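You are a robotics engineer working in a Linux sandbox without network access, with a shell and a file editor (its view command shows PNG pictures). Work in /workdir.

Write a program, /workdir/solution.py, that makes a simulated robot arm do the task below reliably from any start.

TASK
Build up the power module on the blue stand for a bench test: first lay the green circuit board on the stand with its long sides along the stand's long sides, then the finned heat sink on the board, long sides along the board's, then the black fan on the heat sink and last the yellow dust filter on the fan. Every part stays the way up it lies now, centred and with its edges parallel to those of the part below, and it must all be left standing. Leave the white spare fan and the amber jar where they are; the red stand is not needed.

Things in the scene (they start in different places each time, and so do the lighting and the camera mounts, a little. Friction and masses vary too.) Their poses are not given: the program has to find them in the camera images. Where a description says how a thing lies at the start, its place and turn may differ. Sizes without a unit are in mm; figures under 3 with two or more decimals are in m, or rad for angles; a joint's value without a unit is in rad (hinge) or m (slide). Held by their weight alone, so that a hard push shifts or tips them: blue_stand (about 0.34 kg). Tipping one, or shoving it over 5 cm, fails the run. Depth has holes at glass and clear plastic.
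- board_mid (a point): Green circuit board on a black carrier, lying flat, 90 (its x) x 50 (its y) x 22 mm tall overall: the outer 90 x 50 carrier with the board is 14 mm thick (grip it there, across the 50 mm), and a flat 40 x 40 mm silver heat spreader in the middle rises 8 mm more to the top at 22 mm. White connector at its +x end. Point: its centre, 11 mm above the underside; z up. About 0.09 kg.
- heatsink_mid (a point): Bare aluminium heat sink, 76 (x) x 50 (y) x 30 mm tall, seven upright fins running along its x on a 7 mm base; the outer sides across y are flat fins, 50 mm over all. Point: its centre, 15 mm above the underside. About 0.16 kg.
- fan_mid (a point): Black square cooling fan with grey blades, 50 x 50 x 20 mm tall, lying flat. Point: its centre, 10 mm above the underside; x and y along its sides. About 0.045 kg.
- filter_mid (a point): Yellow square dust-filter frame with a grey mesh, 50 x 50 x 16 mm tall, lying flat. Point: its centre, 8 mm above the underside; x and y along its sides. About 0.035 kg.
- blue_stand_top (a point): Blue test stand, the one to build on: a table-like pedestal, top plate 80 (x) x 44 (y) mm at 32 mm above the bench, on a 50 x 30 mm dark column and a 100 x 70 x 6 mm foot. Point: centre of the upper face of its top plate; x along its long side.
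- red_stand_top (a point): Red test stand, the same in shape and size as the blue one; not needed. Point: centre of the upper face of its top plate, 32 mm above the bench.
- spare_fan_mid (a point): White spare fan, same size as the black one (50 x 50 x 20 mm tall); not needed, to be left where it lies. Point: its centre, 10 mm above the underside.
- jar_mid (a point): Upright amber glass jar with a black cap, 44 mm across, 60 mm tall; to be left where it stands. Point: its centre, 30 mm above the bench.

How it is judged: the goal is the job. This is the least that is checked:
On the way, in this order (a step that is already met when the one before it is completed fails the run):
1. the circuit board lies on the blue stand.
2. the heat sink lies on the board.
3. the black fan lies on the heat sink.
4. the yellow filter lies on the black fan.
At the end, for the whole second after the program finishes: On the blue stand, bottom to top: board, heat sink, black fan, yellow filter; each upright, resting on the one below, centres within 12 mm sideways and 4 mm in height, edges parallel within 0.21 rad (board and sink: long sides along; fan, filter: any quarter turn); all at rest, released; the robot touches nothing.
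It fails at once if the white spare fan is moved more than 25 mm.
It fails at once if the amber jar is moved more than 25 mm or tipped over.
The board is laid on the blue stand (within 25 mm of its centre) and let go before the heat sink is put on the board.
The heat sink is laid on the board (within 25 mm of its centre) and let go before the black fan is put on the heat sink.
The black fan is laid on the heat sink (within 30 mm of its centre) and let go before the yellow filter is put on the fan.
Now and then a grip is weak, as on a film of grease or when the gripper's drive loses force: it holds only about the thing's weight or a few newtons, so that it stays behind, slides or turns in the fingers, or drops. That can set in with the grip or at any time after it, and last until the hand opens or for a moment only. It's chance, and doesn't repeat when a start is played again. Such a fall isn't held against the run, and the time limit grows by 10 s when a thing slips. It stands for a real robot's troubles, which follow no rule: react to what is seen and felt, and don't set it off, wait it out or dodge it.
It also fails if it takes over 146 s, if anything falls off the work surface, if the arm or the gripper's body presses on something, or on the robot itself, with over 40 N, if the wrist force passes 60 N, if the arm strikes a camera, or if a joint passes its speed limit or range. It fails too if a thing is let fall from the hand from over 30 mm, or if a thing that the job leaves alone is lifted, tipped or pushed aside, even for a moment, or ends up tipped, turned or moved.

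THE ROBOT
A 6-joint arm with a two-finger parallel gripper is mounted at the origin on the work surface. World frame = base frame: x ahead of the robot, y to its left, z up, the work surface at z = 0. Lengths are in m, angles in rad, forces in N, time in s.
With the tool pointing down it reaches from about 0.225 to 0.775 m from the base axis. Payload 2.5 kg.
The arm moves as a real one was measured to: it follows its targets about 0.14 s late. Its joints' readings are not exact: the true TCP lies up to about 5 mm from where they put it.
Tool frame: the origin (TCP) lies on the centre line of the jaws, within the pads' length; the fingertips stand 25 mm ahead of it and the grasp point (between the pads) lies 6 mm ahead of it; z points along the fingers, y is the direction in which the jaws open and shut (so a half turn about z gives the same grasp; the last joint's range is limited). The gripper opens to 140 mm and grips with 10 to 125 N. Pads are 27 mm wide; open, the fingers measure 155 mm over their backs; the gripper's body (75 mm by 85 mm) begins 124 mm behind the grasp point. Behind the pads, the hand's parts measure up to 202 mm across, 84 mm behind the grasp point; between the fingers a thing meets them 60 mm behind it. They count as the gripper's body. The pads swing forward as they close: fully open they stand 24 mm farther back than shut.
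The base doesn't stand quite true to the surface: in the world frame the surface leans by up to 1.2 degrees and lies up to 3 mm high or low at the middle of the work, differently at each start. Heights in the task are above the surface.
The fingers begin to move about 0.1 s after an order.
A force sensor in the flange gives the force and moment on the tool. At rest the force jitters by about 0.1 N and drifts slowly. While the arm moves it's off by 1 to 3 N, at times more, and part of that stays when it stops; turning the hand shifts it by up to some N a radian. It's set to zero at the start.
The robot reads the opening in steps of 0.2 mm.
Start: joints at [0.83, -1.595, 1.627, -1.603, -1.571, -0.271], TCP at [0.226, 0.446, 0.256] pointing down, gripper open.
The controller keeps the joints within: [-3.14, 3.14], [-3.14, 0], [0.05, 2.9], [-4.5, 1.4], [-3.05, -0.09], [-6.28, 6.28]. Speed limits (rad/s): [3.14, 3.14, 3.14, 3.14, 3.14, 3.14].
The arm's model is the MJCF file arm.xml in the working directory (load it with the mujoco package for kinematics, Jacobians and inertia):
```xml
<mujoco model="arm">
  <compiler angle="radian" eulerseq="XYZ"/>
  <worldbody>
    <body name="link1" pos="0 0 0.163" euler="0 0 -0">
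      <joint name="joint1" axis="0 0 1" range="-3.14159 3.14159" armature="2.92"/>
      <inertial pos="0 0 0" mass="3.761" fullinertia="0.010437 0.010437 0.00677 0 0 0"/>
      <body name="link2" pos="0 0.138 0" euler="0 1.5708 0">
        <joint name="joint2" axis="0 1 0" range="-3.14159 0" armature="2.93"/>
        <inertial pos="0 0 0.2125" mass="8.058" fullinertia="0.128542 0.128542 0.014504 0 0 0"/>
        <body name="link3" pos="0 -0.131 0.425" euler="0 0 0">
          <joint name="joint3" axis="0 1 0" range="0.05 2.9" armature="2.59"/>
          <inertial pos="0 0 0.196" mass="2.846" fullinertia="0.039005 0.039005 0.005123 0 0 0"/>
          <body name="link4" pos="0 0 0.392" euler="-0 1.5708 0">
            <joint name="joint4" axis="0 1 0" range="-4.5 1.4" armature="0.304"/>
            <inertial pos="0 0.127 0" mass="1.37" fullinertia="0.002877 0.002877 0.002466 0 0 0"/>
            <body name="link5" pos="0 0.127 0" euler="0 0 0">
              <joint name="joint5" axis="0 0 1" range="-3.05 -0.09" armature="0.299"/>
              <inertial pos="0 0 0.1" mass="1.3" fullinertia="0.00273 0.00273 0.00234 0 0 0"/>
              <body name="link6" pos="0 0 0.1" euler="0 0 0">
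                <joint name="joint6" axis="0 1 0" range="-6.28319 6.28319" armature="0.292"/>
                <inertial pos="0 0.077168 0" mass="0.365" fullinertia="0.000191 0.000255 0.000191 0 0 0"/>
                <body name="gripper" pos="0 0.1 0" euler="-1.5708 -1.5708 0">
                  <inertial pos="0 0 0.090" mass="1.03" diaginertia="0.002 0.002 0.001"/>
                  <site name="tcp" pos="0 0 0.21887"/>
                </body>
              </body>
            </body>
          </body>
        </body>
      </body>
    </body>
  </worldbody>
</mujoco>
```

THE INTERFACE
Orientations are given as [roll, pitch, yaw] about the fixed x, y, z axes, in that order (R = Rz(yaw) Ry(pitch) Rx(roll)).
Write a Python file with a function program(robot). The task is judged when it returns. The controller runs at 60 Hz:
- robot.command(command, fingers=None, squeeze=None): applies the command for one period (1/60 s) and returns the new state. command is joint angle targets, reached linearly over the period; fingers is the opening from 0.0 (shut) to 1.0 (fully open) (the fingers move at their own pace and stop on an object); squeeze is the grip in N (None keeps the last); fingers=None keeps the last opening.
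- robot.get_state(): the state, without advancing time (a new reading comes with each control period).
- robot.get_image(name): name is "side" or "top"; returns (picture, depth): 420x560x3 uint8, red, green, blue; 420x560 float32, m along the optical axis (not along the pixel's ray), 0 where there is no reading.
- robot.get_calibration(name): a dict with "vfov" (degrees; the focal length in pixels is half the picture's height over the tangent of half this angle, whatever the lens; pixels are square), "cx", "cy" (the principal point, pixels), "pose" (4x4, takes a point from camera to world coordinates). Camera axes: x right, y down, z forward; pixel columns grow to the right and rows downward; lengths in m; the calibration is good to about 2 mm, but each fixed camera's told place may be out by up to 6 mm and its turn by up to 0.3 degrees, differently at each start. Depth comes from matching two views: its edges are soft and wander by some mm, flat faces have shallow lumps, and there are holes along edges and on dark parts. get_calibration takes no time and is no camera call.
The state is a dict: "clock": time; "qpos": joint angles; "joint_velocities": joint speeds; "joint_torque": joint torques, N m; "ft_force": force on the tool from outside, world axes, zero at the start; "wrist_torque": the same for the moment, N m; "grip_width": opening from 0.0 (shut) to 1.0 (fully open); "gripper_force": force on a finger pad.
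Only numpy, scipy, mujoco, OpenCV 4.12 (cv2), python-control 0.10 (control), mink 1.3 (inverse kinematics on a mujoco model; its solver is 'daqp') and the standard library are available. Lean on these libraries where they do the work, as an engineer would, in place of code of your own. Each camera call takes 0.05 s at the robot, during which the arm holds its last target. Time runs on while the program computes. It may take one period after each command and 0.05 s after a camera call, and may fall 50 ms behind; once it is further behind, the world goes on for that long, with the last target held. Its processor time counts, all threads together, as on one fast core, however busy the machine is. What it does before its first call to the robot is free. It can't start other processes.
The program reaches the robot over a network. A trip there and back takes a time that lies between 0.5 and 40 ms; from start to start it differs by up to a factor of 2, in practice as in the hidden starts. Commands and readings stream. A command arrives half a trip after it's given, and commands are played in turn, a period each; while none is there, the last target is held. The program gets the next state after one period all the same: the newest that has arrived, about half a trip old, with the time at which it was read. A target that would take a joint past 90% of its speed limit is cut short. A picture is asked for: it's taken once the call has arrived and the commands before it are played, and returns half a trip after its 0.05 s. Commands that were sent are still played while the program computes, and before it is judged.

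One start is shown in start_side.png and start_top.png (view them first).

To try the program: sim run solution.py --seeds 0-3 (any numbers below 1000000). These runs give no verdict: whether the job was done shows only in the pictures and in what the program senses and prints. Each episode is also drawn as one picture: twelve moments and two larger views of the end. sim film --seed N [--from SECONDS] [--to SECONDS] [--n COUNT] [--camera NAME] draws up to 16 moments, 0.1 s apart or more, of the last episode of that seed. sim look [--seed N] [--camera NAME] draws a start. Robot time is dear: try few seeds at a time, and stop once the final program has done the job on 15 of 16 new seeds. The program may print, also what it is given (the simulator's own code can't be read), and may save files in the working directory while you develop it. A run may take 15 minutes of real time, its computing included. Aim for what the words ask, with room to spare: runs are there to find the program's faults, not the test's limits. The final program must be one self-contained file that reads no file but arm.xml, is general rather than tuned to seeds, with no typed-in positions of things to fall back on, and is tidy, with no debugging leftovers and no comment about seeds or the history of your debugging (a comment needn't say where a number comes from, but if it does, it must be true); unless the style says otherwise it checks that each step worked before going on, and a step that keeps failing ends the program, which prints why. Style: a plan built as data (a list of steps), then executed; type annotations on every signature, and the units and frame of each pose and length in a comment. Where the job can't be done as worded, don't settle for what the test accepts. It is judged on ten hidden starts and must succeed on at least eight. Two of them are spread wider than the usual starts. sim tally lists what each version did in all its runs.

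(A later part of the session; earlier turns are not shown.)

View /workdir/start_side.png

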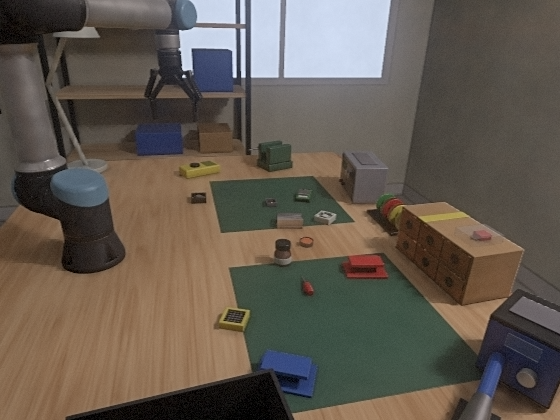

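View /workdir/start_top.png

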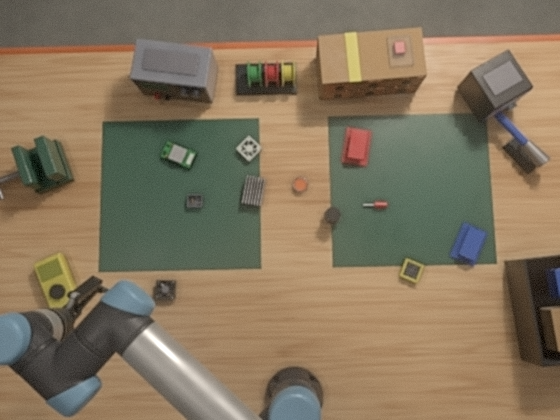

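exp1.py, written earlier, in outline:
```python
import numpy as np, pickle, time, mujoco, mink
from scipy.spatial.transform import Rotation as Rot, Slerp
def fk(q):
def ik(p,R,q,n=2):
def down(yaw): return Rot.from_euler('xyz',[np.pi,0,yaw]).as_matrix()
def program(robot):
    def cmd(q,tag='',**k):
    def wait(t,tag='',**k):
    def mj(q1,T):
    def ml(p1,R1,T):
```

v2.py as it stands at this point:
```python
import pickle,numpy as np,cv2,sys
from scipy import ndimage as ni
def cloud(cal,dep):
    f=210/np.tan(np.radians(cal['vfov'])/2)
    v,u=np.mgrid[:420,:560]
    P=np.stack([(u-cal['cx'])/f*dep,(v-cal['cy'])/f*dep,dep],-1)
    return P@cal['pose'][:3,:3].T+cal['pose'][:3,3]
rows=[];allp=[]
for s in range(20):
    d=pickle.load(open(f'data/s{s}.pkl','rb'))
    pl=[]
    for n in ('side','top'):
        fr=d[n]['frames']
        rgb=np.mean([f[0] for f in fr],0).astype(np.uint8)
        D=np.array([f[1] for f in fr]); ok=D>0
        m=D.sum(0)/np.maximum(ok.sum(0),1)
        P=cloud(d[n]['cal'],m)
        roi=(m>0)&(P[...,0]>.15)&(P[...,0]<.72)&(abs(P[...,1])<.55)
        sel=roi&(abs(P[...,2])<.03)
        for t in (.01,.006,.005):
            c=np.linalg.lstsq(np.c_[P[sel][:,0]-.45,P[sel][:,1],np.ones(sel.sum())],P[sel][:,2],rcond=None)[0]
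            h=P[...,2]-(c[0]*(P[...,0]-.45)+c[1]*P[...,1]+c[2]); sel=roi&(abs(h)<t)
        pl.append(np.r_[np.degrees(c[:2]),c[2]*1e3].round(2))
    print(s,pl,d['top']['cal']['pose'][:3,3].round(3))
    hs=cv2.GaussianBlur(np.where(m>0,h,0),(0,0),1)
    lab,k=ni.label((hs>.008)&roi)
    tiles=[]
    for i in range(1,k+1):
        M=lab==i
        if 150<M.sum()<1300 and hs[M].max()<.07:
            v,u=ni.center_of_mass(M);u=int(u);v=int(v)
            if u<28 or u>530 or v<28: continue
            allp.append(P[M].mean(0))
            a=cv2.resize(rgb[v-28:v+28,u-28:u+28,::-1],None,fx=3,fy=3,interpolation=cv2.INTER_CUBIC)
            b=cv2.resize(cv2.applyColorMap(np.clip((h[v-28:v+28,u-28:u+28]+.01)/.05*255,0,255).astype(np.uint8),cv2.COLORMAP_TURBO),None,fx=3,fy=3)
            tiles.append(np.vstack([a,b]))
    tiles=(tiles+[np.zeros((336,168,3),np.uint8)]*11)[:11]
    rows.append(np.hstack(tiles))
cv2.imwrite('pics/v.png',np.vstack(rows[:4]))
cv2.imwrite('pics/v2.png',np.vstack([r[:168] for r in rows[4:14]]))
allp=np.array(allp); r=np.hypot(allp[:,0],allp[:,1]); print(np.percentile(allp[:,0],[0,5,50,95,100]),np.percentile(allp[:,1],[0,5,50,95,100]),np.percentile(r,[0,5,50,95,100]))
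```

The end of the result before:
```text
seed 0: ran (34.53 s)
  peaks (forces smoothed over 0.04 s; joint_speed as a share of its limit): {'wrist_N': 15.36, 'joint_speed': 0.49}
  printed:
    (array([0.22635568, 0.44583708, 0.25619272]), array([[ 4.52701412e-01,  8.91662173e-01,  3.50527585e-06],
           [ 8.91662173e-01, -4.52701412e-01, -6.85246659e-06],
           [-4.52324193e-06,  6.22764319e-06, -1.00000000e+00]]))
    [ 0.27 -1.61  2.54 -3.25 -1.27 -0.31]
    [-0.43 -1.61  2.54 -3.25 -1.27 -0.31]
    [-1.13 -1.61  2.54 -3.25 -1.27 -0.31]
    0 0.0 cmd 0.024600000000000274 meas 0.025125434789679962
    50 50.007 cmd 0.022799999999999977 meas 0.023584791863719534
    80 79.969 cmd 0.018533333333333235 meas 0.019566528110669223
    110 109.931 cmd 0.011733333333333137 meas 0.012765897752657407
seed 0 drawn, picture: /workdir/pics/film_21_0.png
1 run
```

```bash
cd /workdir; cat > a1.py <<'E'
import pickle,numpy as np,cv2
from exp1 import fk
d=pickle.load(open('data/exp1.pkl','rb'))
log=d['log']
for w in (0,50):
    L=[l for l in log if l[0]=='touch%d'%w][-8:]+[l for l in log if l[0]=='back%d'%w][:20]
    for t,q,s in L: print(t,round(s['clock'],3),(fk(q)[0][2]*1e3).round(2),(fk(s['qpos'])[0][2]*1e3).round(2),s['ft_force'].round(1))
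print([(round(l[2]['grip_width']*140),round(l[2]['gripper_force'])) for l in log if l[0]=='close'][::4])
L=[l for l in log if l[0]=='touch110']; print(np.array([l[2]['ft_force'][2] for l in L]).round(1))
print('clock',log[-1][2]['clock'],len(log)/60)
rows=[]
for q,lk in d['tips']:
    p,R=fk(q); tip=p+R[:,2]*.025; r=[]
    for n in ('top','side'):
        cal=lk[n]['cal']; rgb=np.mean([f[0] for f in lk[n]['frames']],0).astype(np.uint8)[...,::-1]
        f=210/np.tan(np.radians(cal['vfov'])/2); c=(tip-cal['pose'][:3,3])@cal['pose'][:3,:3]; u=c[0]/c[2]*f+cal['cx']; v=c[1]/c[2]*f+cal['cy']
        a=cv2.resize(cv2.getRectSubPix(rgb,(81,81),(float(u),float(v))),None,fx=6,fy=6,interpolation=cv2.INTER_CUBIC); cv2.circle(a,(243,243),3,(0,0,255),-1); r.append(a)
    rows.append(np.vstack(r))
cv2.imwrite('pics/v.png',np.hstack(rows))
cv2.imwrite('pics/v2.png',np.hstack([d['park']['top']['frames'][0][0][...,::-1],d['tips'][1][1]['top']['frames'][0][0][...,::-1],d['tips'][1][1]['side']['frames'][0][0][...,::-1]]))
E
python a1.py
```

View /workdir/pics/v.png

View /workdir/pics/v2.png

View /workdir/pics/film_21_0.png

```text
touch0 21.425 25.07 25.58 [ 3.8 -2.7  0.4]
touch0 21.442 25.0 25.51 [ 3.4 -2.8  0.6]
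touch0 21.458 24.93 25.45 [ 3.5 -2.6  0.1]
touch0 21.475 24.87 25.38 [ 3.4 -2.8  0.5]
touch0 21.492 24.8 25.31 [ 3.3 -2.8  0.3]
touch0 21.508 24.73 25.25 [ 3.3 -2.6  0.2]
touch0 21.525 24.67 25.18 [ 3.4 -2.4  0.7]
touch0 21.542 24.6 25.13 [ 2.4 -2.4  4.2]
back0 21.558 25.63 25.09 [ 0.8 -1.5  8.5]
back0 21.575 25.63 25.07 [-0.4 -0.8 12. ]
back0 21.592 25.63 25.11 [-0.2 -1.3 10.4]
back0 21.608 25.63 25.16 [ 1.3 -1.8  5.3]
back0 21.625 25.63 25.2 [ 2.6 -2.5  1.8]
back0 21.642 25.63 25.25 [ 3.3 -2.6 -0. ]
back0 21.658 25.63 25.29 [ 3.5 -2.7 -0.1]
back0 21.675 25.63 25.35 [ 3.5 -3.  -0.2]
back0 21.692 25.63 25.4 [ 3.5 -2.8  0.3]
back0 21.708 25.63 25.44 [ 3.5 -2.8 -0.2]
back0 21.725 25.63 25.48 [ 3.7 -2.9  0.3]
back0 21.742 25.63 25.51 [ 3.5 -3.   0. ]
back0 21.758 25.63 25.53 [ 3.5 -2.6  0.1]
back0 21.775 25.63 25.56 [ 3.7 -2.9 -0.1]
back0 21.792 25.63 25.57 [ 3.7 -2.6 -0. ]
back0 21.808 25.63 25.59 [ 3.6 -2.8 -0.1]
back0 21.825 25.63 25.59 [ 3.9 -2.9 -0. ]
back0 21.842 25.63 25.6 [ 3.8 -2.7  0.1]
back0 21.858 25.63 25.61 [ 3.7 -3.1 -0. ]
back0 21.875 25.63 25.61 [ 3.6 -3.  -0.5]
touch50 24.975 23.5 24.27 [ 3.5 -3.3  0.1]
touch50 24.992 23.4 24.17 [ 3.1 -3.4  0.1]
touch50 25.008 23.3 24.07 [ 3.  -3.3  0.3]
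touch50 25.025 23.2 23.97 [ 3.6 -3.3 -0.1]
touch50 25.042 23.1 23.87 [ 3.4 -3.5  0.1]
touch50 25.058 23.0 23.77 [ 3.5 -3.3  0.3]
touch50 25.075 22.9 23.68 [ 3.4 -3.3  0.4]
touch50 25.092 22.8 23.58 [ 1.9 -2.4  5.7]
back50 25.108 24.08 23.53 [-0.7 -1.9 11.9]
back50 25.125 24.08 23.5 [-2.5 -1.4 17.2]
back50 25.142 24.08 23.52 [-2.6 -1.6 16.4]
back50 25.158 24.08 23.6 [-0.7 -2.2 10.6]
back50 25.175 24.08 23.64 [ 1.  -2.7  5.1]
back50 25.192 24.08 23.69 [ 2.4 -2.8  1.5]
back50 25.208 24.08 23.73 [ 3.2 -2.9  0.3]
back50 25.225 24.08 23.78 [ 3.5 -3.3 -0.1]
back50 25.242 24.08 23.83 [ 3.4 -3.4  0.2]
back50 25.258 24.08 23.88 [ 3.3 -3.2 -0.2]
back50 25.275 24.08 23.92 [ 3.3 -3.2  0.1]
back50 25.292 24.08 23.96 [ 3.5 -3.2  0.3]
back50 25.308 24.08 23.98 [ 3.4 -3.2  0.3]
back50 25.325 24.08 24.01 [ 3.2 -2.9  0. ]
back50 25.342 24.08 24.03 [ 3.2 -3.  -0.1]
back50 25.358 24.08 24.04 [ 3.5 -3.1 -0.3]
back50 25.375 24.08 24.05 [ 3.4 -3.2 -0. ]
back50 25.392 24.08 24.06 [ 3.4 -3.2 -0.1]
back50 25.408 24.08 24.06 [ 3.4 -2.9 -0.2]
back50 25.425 24.08 24.07 [ 3.3 -3.2 -0.4]
[(140, 0), (140, 0), (130, 0), (114, 0), (97, 0), (80, 0), (64, 0), (47, 0), (30, 0), (14, 0), (1, 0), (0, 0), (0, 0), (0, 0), (0, 0), (0, 0), (0, 0), (0, 0), (0, 0), (0, 0), (0, 0), (0, 0), (0, 0)]
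[-0.9 -0.4 -0.9 -0.5 -0.5 -0.5 -0.7 -0.6 -0.5 -0.6 -0.5 -0.2 -0.4 -0.3
 -0.3 -0.2 -0.1  0.1 -0.2  0.1  0.3  0.2  0.2  0.2  0.2  0.4  0.4  0.5
  0.6  0.6  0.4  0.5  0.1 -0.1  0.   0.3  0.2 -0.1  0.1  0.4  0.4  0.2
  0.2  0.1  0.2  0.3 -0.1 -0.1 -0.3 -0.3 -0.1 -0.   0.3  0.2 -0.1  0.2
  0.4  0.   0.4  0.3  0.2  0.4  0.4  0.   0.6  0.3  0.3  0.2  0.4  0.5
  0.2  0.1  0.2  0.1  0.1  0.2  0.4  0.4  0.5  0.3  0.7  0.3  0.3  0.5
  0.4  0.3  0.  -0.2  0.1  0.1  0.3  0.3  0.4  0.5  0.2  0.6  0.5  0.
  0.2  0.6  0.5  0.7  0.6  0.4  0.4  0.4  0.   0.2  0.1  0.2  3.7]
clock 33.225 31.583333333333332
```

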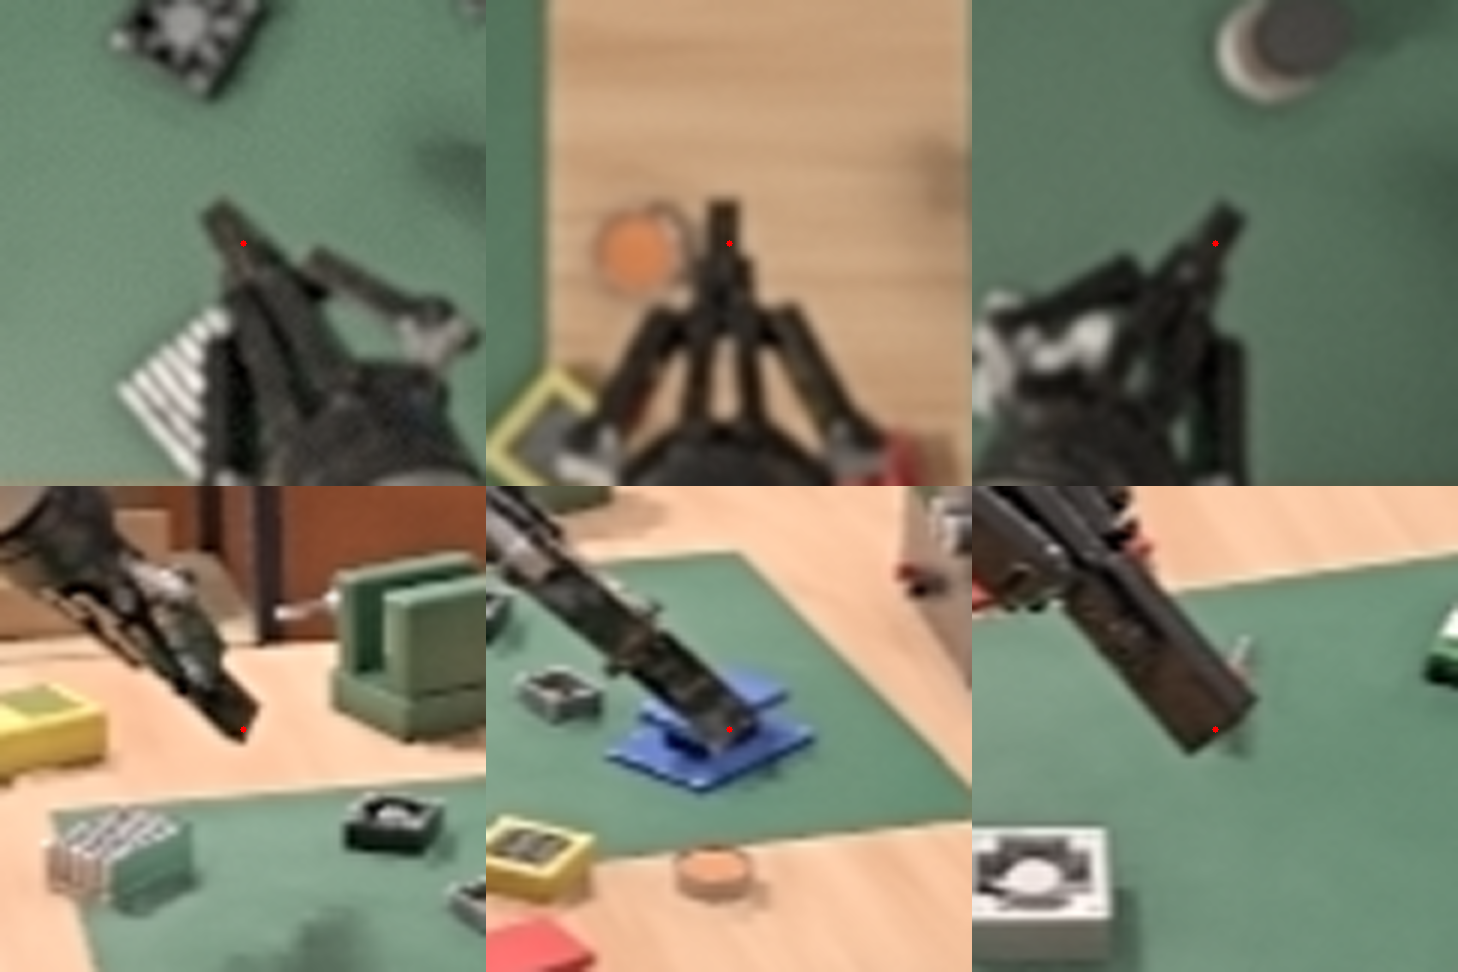

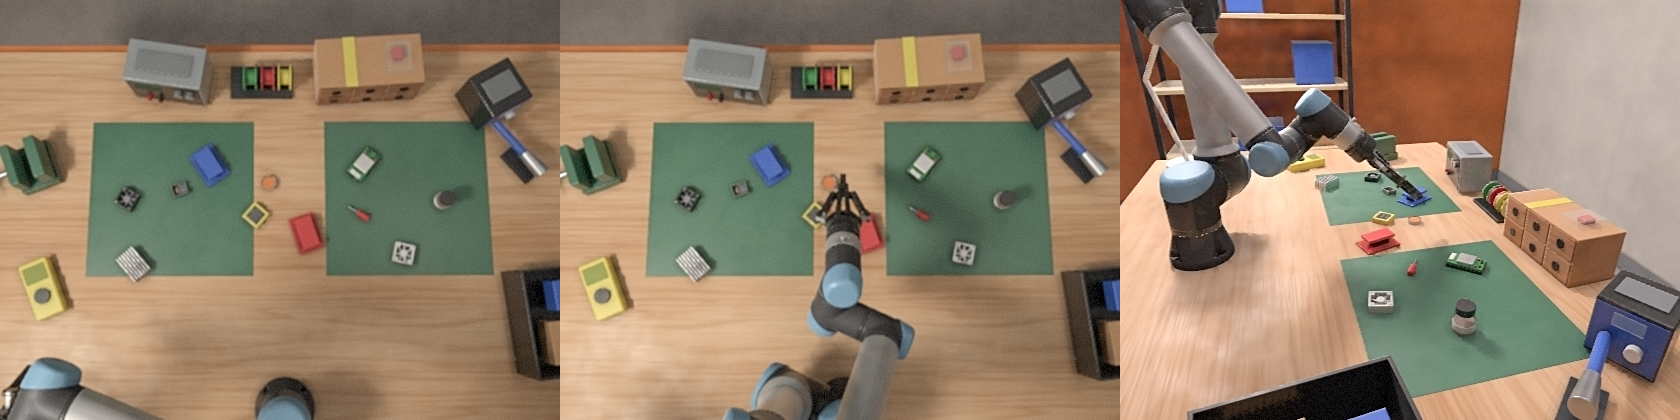

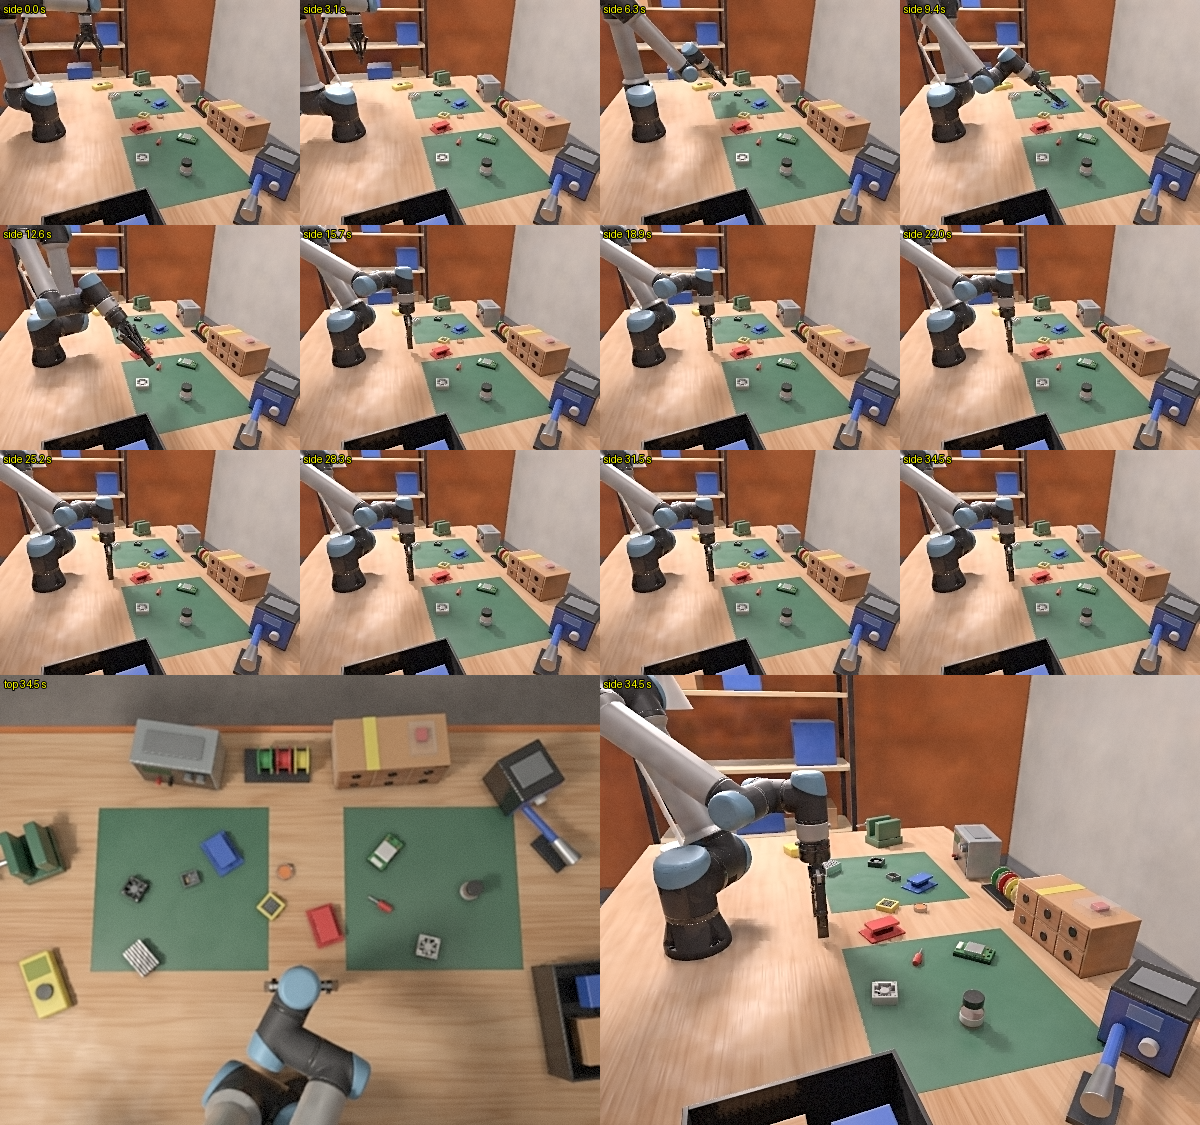

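```bash
cd /workdir; cat > p_head.py <<'E'
"""Stack the board, heat sink, fan and filter on the blue stand.

The top camera is first calibrated against the robot's own fingertips. Each part is then
found in the picture, gripped at a height felt from the bench, set down by force, and
checked with the camera before the next one is fetched.

Units are m, rad, N and s. "World" is the robot's base frame. A "height" is measured up
from the bench. A part's frame has its origin at the middle of its underside, x along its
long side and z up. Pixels are (column, row) in the top camera's picture.
"""
from __future__ import annotations

from dataclasses import dataclass, field, replace
from typing import Any, Callable

import cv2
import mink
import mujoco
import numpy as np
from scipy import ndimage, optimize, special
from scipy.spatial.transform import Rotation, Slerp

Array = np.ndarray
Range = tuple[float, float]


class StepFailed(Exception):
    """An attempt did not work; the message says why."""


E
cat > p_vis.py <<'E'
# ---------------------------------------------------------------- what the things look like

@dataclass(frozen=True)
class Tone:
    """Ranges that a surface's colour stays in under the varying light."""
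    light: Range  # log of brightness over the bench's median brightness
    red: Range  # log of red over green
    blue: Range  # log of blue over green


BLUE = Tone((-2.0, 2.0), (-1.5, 0.05), (0.2, 2.0))
YELLOW = Tone((-0.3, 2.0), (-0.1, 0.35), (-2.0, -0.35))
GREEN = Tone((-1.5, 0.5), (-2.0, -0.12), (-2.0, -0.12))
BRIGHT = Tone((-0.1, 2.0), (-0.1, 0.2), (-0.2, 0.1))
GREY = Tone((-0.8, 2.0), (-0.1, 0.2), (-0.2, 0.1))
MESH = Tone((-1.0, 0.3), (-0.1, 0.25), (-0.35, 0.1))
DARK = Tone((-3.0, -0.25), (-0.15, 0.25), (-0.25, 0.15))


@dataclass(frozen=True)
class Block:
    """An upright box or cylinder of a thing's model, in m in the thing's frame."""
    size: tuple[float, float]  # along x and y
    z: Range  # bottom and top
    tone: Tone
    x: float = 0.0  # centre
    sag: float = 0.0  # how far below an open or finned top the depth camera reads
    disc: bool = False


@dataclass(frozen=True)
class Thing:
    name: str
    blocks: tuple[Block, ...]  # lowest first; the first one is the outline
    look_period: float  # rad of yaw after which it looks the same
    fit_period: float  # rad of yaw after which it fits the stack equally well

    @property
    def size(self) -> Array:
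        """Length and width, m."""
        return np.array(self.blocks[0].size)

    @property
    def tall(self) -> float:
        """From underside to top, m."""
        return max(block.z[1] for block in self.blocks)


STAND = Thing("blue stand", (
    Block((0.100, 0.070), (0.0, 0.006), BLUE),
    Block((0.080, 0.044), (0.026, 0.032), BLUE)), np.pi, np.pi)
BOARD = Thing("circuit board", (
    Block((0.090, 0.050), (0.0, 0.014), GREEN),
    Block((0.010, 0.036), (0.014, 0.020), BRIGHT, x=0.035, sag=0.004),
    Block((0.040, 0.040), (0.014, 0.022), BRIGHT)), 2 * np.pi, np.pi)
SINK = Thing("heat sink", (
    Block((0.076, 0.050), (0.0, 0.030), GREY, sag=0.008),), np.pi, np.pi)
FAN = Thing("black fan", (
    Block((0.050, 0.050), (0.0, 0.020), DARK, sag=0.006),
    Block((0.018, 0.018), (0.018, 0.018), MESH, sag=0.003, disc=True)), np.pi / 2, np.pi / 2)
FILTER = Thing("dust filter", (
    Block((0.050, 0.050), (0.0, 0.016), YELLOW, sag=0.003),
    Block((0.036, 0.036), (0.016, 0.016), MESH, sag=0.003)), np.pi / 2, np.pi / 2)


@dataclass(frozen=True)
class Pose:
    """Where a thing lies flat."""
    xy: Array  # its centre, m, world
    yaw: float  # its x axis about world z, rad
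    height: float = 0.0  # its underside above the bench, m


def turn(points: Array, yaw: float) -> Array:
    """Points (..., 2) turned about the origin by yaw, rad."""
    cos, sin = np.cos(yaw), np.sin(yaw)
    return points @ np.array([[cos, sin], [-sin, cos]])


def wrap(angle: float, period: float) -> float:
    """The equivalent angle nearest to zero, rad."""
    return (angle + period / 2) % period - period / 2


def grid(half_x: float, half_y: float, pitch: float) -> Array:
    """Points (n, 2) that fill a centred rectangle about a pitch apart, m."""
    xs, ys = (np.linspace(-half, half, round(2 * half / pitch) + 1) for half in (half_x, half_y))
    return np.stack(np.meshgrid(xs, ys), -1).reshape(-1, 2)


# ---------------------------------------------------------------- camera and bench

WORK_X = (0.20, 0.75)  # m, world: the part of the bench that is searched
WORK_Y = (-0.58, 0.58)
BLUR = 1.0  # px, standard deviation of the picture's blur


@dataclass(frozen=True)
class Camera:
    focal: float  # px
    centre: Array  # principal point, px
    rotation: Array  # camera axes to world axes
    position: Array  # m, world

    def project(self, points: Array) -> Array:
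        """Pixels (..., 2) of world points (..., 3), m."""
        local = (points - self.position) @ self.rotation
        return self.focal * local[..., :2] / local[..., 2:] + self.centre

    def cloud(self, depth: Array) -> Array:
        """World points (rows, columns, 3), m, of a depth picture."""
        rows, columns = np.indices(depth.shape)
        rays = (np.stack([columns, rows], -1) - self.centre) / self.focal
        return np.dstack([rays * depth[..., None], depth]) @ self.rotation.T + self.position

    def moved(self, change: Array) -> Camera:
        """The camera shifted by change[:3], m, and turned by change[3:], rad, in world axes."""
        return replace(self, position=self.position + change[:3],
                       rotation=Rotation.from_rotvec(change[3:]).as_matrix() @ self.rotation)


@dataclass(frozen=True)
class Plane:
    """z = level + slope . xy, in m in the world frame."""
    slope: Array
    level: float

    def z(self, xy: Array) -> Array:
        return self.level + xy @ self.slope

    def lift(self, xy: Array, height: Array | float) -> Array:
        """World points (..., 3) at a height above the plane over world xy (..., 2), m."""
        return np.concatenate([xy, (self.z(xy) + height)[..., None]], -1)


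def in_work_area(xy: Array) -> Array:
    """Whether world points (..., 2), m, lie in the searched area."""
    x, y = xy[..., 0], xy[..., 1]
    return (WORK_X[0] < x) & (x < WORK_X[1]) & (WORK_Y[0] < y) & (y < WORK_Y[1])


def fit_plane(points: Array) -> Plane:
    """The plane that most of the world points (n, 3), m, lie on."""
    terms = np.c_[points[:, :2], np.ones(len(points))]
    inliers = np.abs(points[:, 2]) < 0.03
    for band in (0.012, 0.006, 0.005, 0.005):
        fit = np.linalg.lstsq(terms[inliers], points[inliers, 2], rcond=None)[0]
        inliers = np.abs(points[:, 2] - terms @ fit) < band
    return Plane(fit[:2], fit[2])


def soft_polygon(corners: Array, pixels: Array) -> Array:
    """How much of each pixel (n, 2) the blurred convex hull of the corners, px, covers."""
    hull = corners[cv2.convexHull(corners.astype(np.float32), returnPoints=False)[:, 0]]
    edges = np.roll(hull, -1, 0) - hull
    inward = edges[:, ::-1] * [-1, 1] / np.linalg.norm(edges, axis=1, keepdims=True)
    inside = (pixels @ inward.T - np.sum(hull * inward, 1)).min(1)
    return special.ndtr(inside / BLUR)


def pixels_around(centre: Array, reach: int, shape: tuple[int, ...]) -> Array:
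    """The pixels (n, 2) of a picture of this shape within a reach of a centre, px."""
    pixels = (np.round(centre) + grid(reach, reach, 1.0)).astype(int)
    return pixels[np.all((pixels >= 0) & (pixels < [shape[1], shape[0]]), axis=1)]


def unexplained(values: Array, shares: Array) -> Array:
    """What is left of pixel values (n, channels) when each region of shares (n, regions)
    is given its best colour."""
    normal = shares.T @ shares + 1e-4 * np.eye(shares.shape[1])
    return (values - shares @ np.linalg.solve(normal, shares.T @ values)).ravel()


# ---------------------------------------------------------------- finding things

MISMATCH_LIMIT = 0.25  # of the search's cost, which runs from 0 to 1


class View:
    """One look at the bench through the top camera."""

    def __init__(self, colour: Array, depth: Array, camera: Camera, bench: Plane) -> None:
        self.colour, self.camera, self.bench = colour, camera, bench
        nearest = ndimage.distance_transform_edt(
            depth == 0, return_distances=False, return_indices=True)
        points = camera.cloud(depth[tuple(nearest)])
        self.xy = points[..., :2]  # m, world, of each pixel
        self.inside = in_work_area(self.xy)
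        # The depth has an offset of its own, so heights are taken from the bench as it is seen.
        self.seen_bench = fit_plane(points[self.inside][::7])
        self.height = cv2.GaussianBlur(points[..., 2] - self.seen_bench.z(self.xy), (0, 0), 0.8)
        red, green, blue = np.log(colour + 8.0).transpose(2, 0, 1)
        light = np.log(colour.mean(2) + 8.0)
        self.features = np.dstack([self.height, light - np.median(light[self.inside]),
                                   red - green, blue - green]).astype(np.float32)

    def search(self, thing: Thing, centres: Array, height: float) -> tuple[Pose, float]:
        """The best pose for the thing among the centres (n, 2), m, world, with its underside
        at this height, m, and its cost."""
        points, tops, low, high, weights = probe_points(thing)
        low[:, 0] += height
        high[:, 0] += height
        scale = np.array([0.006, 0.3, 0.15, 0.15], np.float32)
        best = (Pose(centres[0], 0.0, height), np.inf)
        for yaw in np.arange(0.0, thing.look_period - 1e-6, np.pi / 18):
            spots = self.bench.lift(centres[:, None] + turn(points, yaw), height + tops)
            pixels = self.camera.project(spots).astype(np.float32)
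            seen = cv2.remap(self.features, pixels, None, cv2.INTER_LINEAR)
            outside = (seen - np.clip(seen, low, high)) / scale
            costs = np.minimum(np.einsum("ijk,ijk->ij", outside, outside), 1.0) @ weights
            if costs.min() < best[1]:
                best = (Pose(centres[costs.argmin()], yaw, height), float(costs.min()))
        return best

    def cover(self, thing: Thing, pose: Pose, pixels: Array) -> Array:
        """The share (n, regions) that each block's sides and top have in each pixel (n, 2)."""
        shares = np.zeros((len(pixels), 0))
        for block in thing.blocks:
            angles = np.arange(12) * np.pi / 6
            unit = np.c_[np.cos(angles), np.sin(angles)] if block.disc else grid(1.0, 1.0, 2.0)
            outline = pose.xy + turn(unit * block.size / 2 + [block.x, 0.0], pose.yaw)
            bottom, top = (self.camera.project(self.bench.lift(outline, pose.height + z))
                           for z in block.z)
            face = soft_polygon(top, pixels)
            whole = np.maximum(soft_polygon(np.vstack([bottom, top]), pixels), face)
            shares = np.c_[shares * (1 - whole[:, None]), whole - face, face]
        return shares

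    def refine(self, thing: Thing, pose: Pose) -> Pose:
        """The nearby pose at which the thing's drawn model explains the picture best."""
        centre = self.camera.project(self.bench.lift(pose.xy, pose.height + thing.tall / 2))
        pixels = pixels_around(centre, 34, self.height.shape)
        pixels = pixels[self.cover(thing, pose, pixels).sum(1) > special.ndtr(-3.5 / BLUR)]
        light = self.features[pixels[:, 1], pixels[:, 0]]
        values = np.c_[self.colour[pixels[:, 1], pixels[:, 0]] / 30.0, light[:, 0] / 0.012]
        # The background (mat, wood, shadow, the part below) gets a colour in each direction.
        bearing = np.arctan2(*(pixels - centre).T)[:, None] - np.arange(12) * np.pi / 6
        sectors = np.maximum(1 - np.abs(wrap(bearing, 2 * np.pi)) / (np.pi / 6), 0.0)

        def shifted(change: Array) -> Pose:
            return Pose(pose.xy + change[:2], pose.yaw + change[2], pose.height)

        def misfit(change: Array) -> Array:
            shares = self.cover(thing, shifted(change), pixels)
            return unexplained(values, np.c_[shares, sectors * (1 - shares.sum(1))[:, None]])

        fit = optimize.least_squares(misfit, np.zeros(3), x_scale=[0.002, 0.002, 0.07],
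                                     loss="soft_l1", ftol=1e-4, max_nfev=12)
        return shifted(fit.x)

    def locate(self, thing: Thing, centres: Array, height: float) -> tuple[Pose, float]:
        """Search coarsely at the centres (n, 2), m, world, then finely; gives pose and cost."""
        if len(centres) == 0:
            return Pose(np.zeros(2), 0.0), np.inf
        pose, _ = self.search(thing, centres, height)
        pose, cost = self.search(thing, pose.xy + grid(0.006, 0.006, 0.002), height)
        if cost < MISMATCH_LIMIT:
            pose = self.refine(thing, self.refine(thing, pose))
        return pose, cost

    def on_bench(self, thing: Thing) -> tuple[Pose, float]:
        """The thing's likeliest pose on the bench, and its cost."""
        raised = (self.height > 0.007) & (self.height < thing.tall + 0.012) & self.inside
        rows, columns = np.nonzero(ndimage.binary_erosion(raised, iterations=3)[::2, ::2])
        return self.locate(thing, self.xy[2 * rows, 2 * columns], 0.0)


def probe_points(thing: Thing) -> tuple[Array, Array, Array, Array, Array]:
    """Points on and around the thing as seen from above: their xy and z, m, in its frame,
    the lowest and highest features expected there, and weights that add up to 1."""
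    half = thing.size / 2
    points = grid(*(half - 0.0035), 0.007)
    owner = np.zeros(len(points), int)
    for index, block in enumerate(thing.blocks):
        owner[np.all(np.abs(points - [block.x, 0.0]) < np.array(block.size) / 2, 1)] = index
    rows = []
    for block in (thing.blocks[index] for index in owner):
        reading = block.z[1] - block.sag
        rows.append([(reading - 0.004, reading + 0.004),
                     block.tone.light, block.tone.red, block.tone.blue])
    rim = grid(*(half + 0.008), 0.012)
    rim = rim[np.any(np.abs(rim) > half + 0.007, axis=1)]
    rows += [[(-1.0, 0.005), (-9.0, 9.0), (-9.0, 9.0), (-9.0, 9.0)]] * len(rim)
    low, high = np.array(rows, np.float32).transpose(2, 0, 1).copy()
    tops = np.r_[[thing.blocks[index].z[1] for index in owner], np.full(len(rim), thing.tall / 2)]
    weights = np.r_[np.full(len(points), 0.75 / len(points)), np.full(len(rim), 0.25 / len(rim))]
    return np.vstack([points, rim]), tops, low, high, weights


E
cat > t_vis.py <<'E'
import pickle,time,sys
exec(open('p_head.py').read()+open('p_vis.py').read())
def mk(d):
    cal=d['cal']; cam=Camera(210/np.tan(np.radians(cal['vfov'])/2),np.array([cal['cx'],cal['cy']]),cal['pose'][:3,:3],cal['pose'][:3,3])
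    fr=d['frames']; D=np.array([f[1] for f in fr]); dep=D.sum(0)/np.maximum((D>0).sum(0),1); col=np.mean([f[0] for f in fr],0)
    v=View(col,dep,cam,Plane(np.zeros(2),0.)); sl=v.seen_bench.slope; v.bench=Plane(sl,-sl@[.45,0]); return v
def ortho(v,th,p,img,n=150,px=.0008):
    g=np.stack(np.meshgrid((np.arange(n)-n/2+.5)*px,(np.arange(n)-n/2+.5)*px),-1)
    uv=v.camera.project(v.bench.lift(p.xy+turn(g,p.yaw),p.height+th.tall)).astype(np.float32)
    return cv2.remap(img.astype(np.float32),uv,None,cv2.INTER_CUBIC)
def outl(a,th,n=150,px=.0008):
    a=np.clip(a,0,255).astype(np.uint8)[...,::-1].copy()
    b=th.blocks[-1] if th in(STAND,BOARD) else th.blocks[0]
    for c in grid(1,1,2): cv2.circle(a,tuple(int(x) for x in np.round((c*b.size/2/px+n/2-.5)*16)),24,(255,0,255),-1,cv2.LINE_AA,4)
    return a
if __name__=='__main__':
  T=(STAND,BOARD,SINK,FAN,FILTER); rows=[]; acc={t.name:[] for t in T}
  for s in range(20):
    t0=time.process_time(); v=mk(pickle.load(open(f'data/s{s}.pkl','rb'))['top']); r=[];o=f'{s} view {time.process_time()-t0:.2f}'
    for th in T:
        t0=time.process_time(); p,c=v.on_bench(th); t1=time.process_time()-t0
        raised=(v.height>.007)&(v.height<th.tall+.012)&v.inside; rr,cc=np.nonzero(ndimage.binary_erosion(raised,iterations=3)[::2,::2]); C=v.xy[2*rr,2*cc]; C=C[np.linalg.norm(C-p.xy,axis=1)>.04]
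        o+=f' | {c:.2f}/{v.search(th,C,0.)[1]:.2f} {t1:.2f}s'
        a=ortho(v,th,p,v.colour); r.append(outl(a,th)); 
        if c<.25: acc[th.name].append((a,ortho(v,th,p,v.features)))
    print(o); rows.append(np.hstack(r))
  cv2.imwrite('pics/v.png',np.hstack([np.vstack(rows[:10]),np.vstack(rows[10:])]))
  cv2.imwrite('pics/v2.png',cv2.resize(np.hstack([outl(np.mean([a[0] for a in acc[t.name]],0),t) for t in T]),None,fx=2.5,fy=2.5))
  pickle.dump(acc,open('data/acc.pkl','wb'))
E
OMP_NUM_THREADS=1 OPENBLAS_NUM_THREADS=1 python t_vis.py
```

View /workdir/pics/v.png

View /workdir/pics/v2.png

```text
0 view 0.07 | 0.21/0.54 0.19s | 0.02/0.37 0.20s | 0.17/0.36 0.11s | 0.01/0.09 0.06s | 0.03/0.36 0.05s
1 view 0.05 | 0.17/0.50 0.22s | 0.08/0.43 0.20s | 0.04/0.32 0.10s | 0.08/0.44 0.05s | 0.03/0.37 0.05s
2 view 0.04 | 0.21/0.57 0.20s | 0.19/0.38 0.22s | 0.09/0.26 0.12s | 0.02/0.45 0.06s | 0.02/0.37 0.05s
3 view 0.04 | 0.17/0.51 0.18s | 0.16/0.38 0.24s | 0.04/0.34 0.11s | 0.01/0.45 0.08s | 0.01/0.37 0.05s
4 view 0.04 | 0.17/0.50 0.22s | 0.05/0.29 0.23s | 0.14/0.40 0.10s | 0.02/0.35 0.06s | 0.03/0.34 0.05s
5 view 0.04 | 0.14/0.46 0.19s | 0.03/0.24 0.20s | 0.07/0.35 0.10s | 0.06/0.28 0.06s | 0.02/0.37 0.05s
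6 view 0.04 | 0.23/0.57 0.19s | 0.11/0.37 0.20s | 0.07/0.40 0.11s | 0.15/0.41 0.04s | 0.01/0.38 0.05s
7 view 0.04 | 0.20/0.58 0.18s | 0.03/0.32 0.19s | 0.10/0.35 0.10s | 0.02/0.50 0.08s | 0.02/0.37 0.05s
8 view 0.04 | 0.14/0.48 0.18s | 0.15/0.37 0.20s | 0.06/0.31 0.09s | 0.12/0.40 0.05s | 0.01/0.37 0.05s
9 view 0.04 | 0.19/0.56 0.18s | 0.07/0.38 0.20s | 0.11/0.30 0.10s | 0.04/0.33 0.06s | 0.01/0.36 0.04s
10 view 0.04 | 0.22/0.75 0.18s | 0.06/0.38 0.20s | 0.25/0.30 0.07s | 0.06/0.45 0.05s | 0.02/0.36 0.05s
11 view 0.04 | 0.22/0.54 0.19s | 0.13/0.41 0.21s | 0.07/0.42 0.10s | 0.04/0.46 0.08s | 0.06/0.37 0.05s
12 view 0.04 | 0.17/0.50 0.18s | 0.03/0.50 0.20s | 0.23/0.38 0.12s | 0.00/0.40 0.07s | 0.05/0.37 0.06s
13 view 0.04 | 0.20/0.56 0.20s | 0.20/0.37 0.21s | 0.21/0.33 0.12s | 0.03/0.43 0.05s | 0.02/0.37 0.05s
14 view 0.05 | 0.17/0.50 0.21s | 0.08/0.35 0.24s | 0.10/0.35 0.12s | 0.02/0.35 0.06s | 0.02/0.37 0.05s
15 view 0.05 | 0.16/0.54 0.20s | 0.21/0.42 0.23s | 0.08/0.44 0.11s | 0.01/0.42 0.10s | 0.02/0.37 0.06s
16 view 0.05 | 0.17/0.50 0.23s | 0.10/0.36 0.25s | 0.04/0.34 0.10s | 0.08/0.37 0.06s | 0.03/0.38 0.06s
17 view 0.04 | 0.17/0.50 0.22s | 0.16/0.35 0.21s | 0.05/0.30 0.11s | 0.03/0.44 0.05s | 0.02/0.35 0.06s
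18 view 0.04 | 0.19/0.61 0.19s | 0.04/0.31 0.21s | 0.22/0.40 0.10s | 0.12/0.33 0.07s | 0.02/0.38 0.06s
19 view 0.04 | 0.25/0.57 0.26s | 0.14/0.35 0.23s | 0.06/0.38 0.13s | 0.01/0.31 0.07s | 0.02/0.37 0.06s
```

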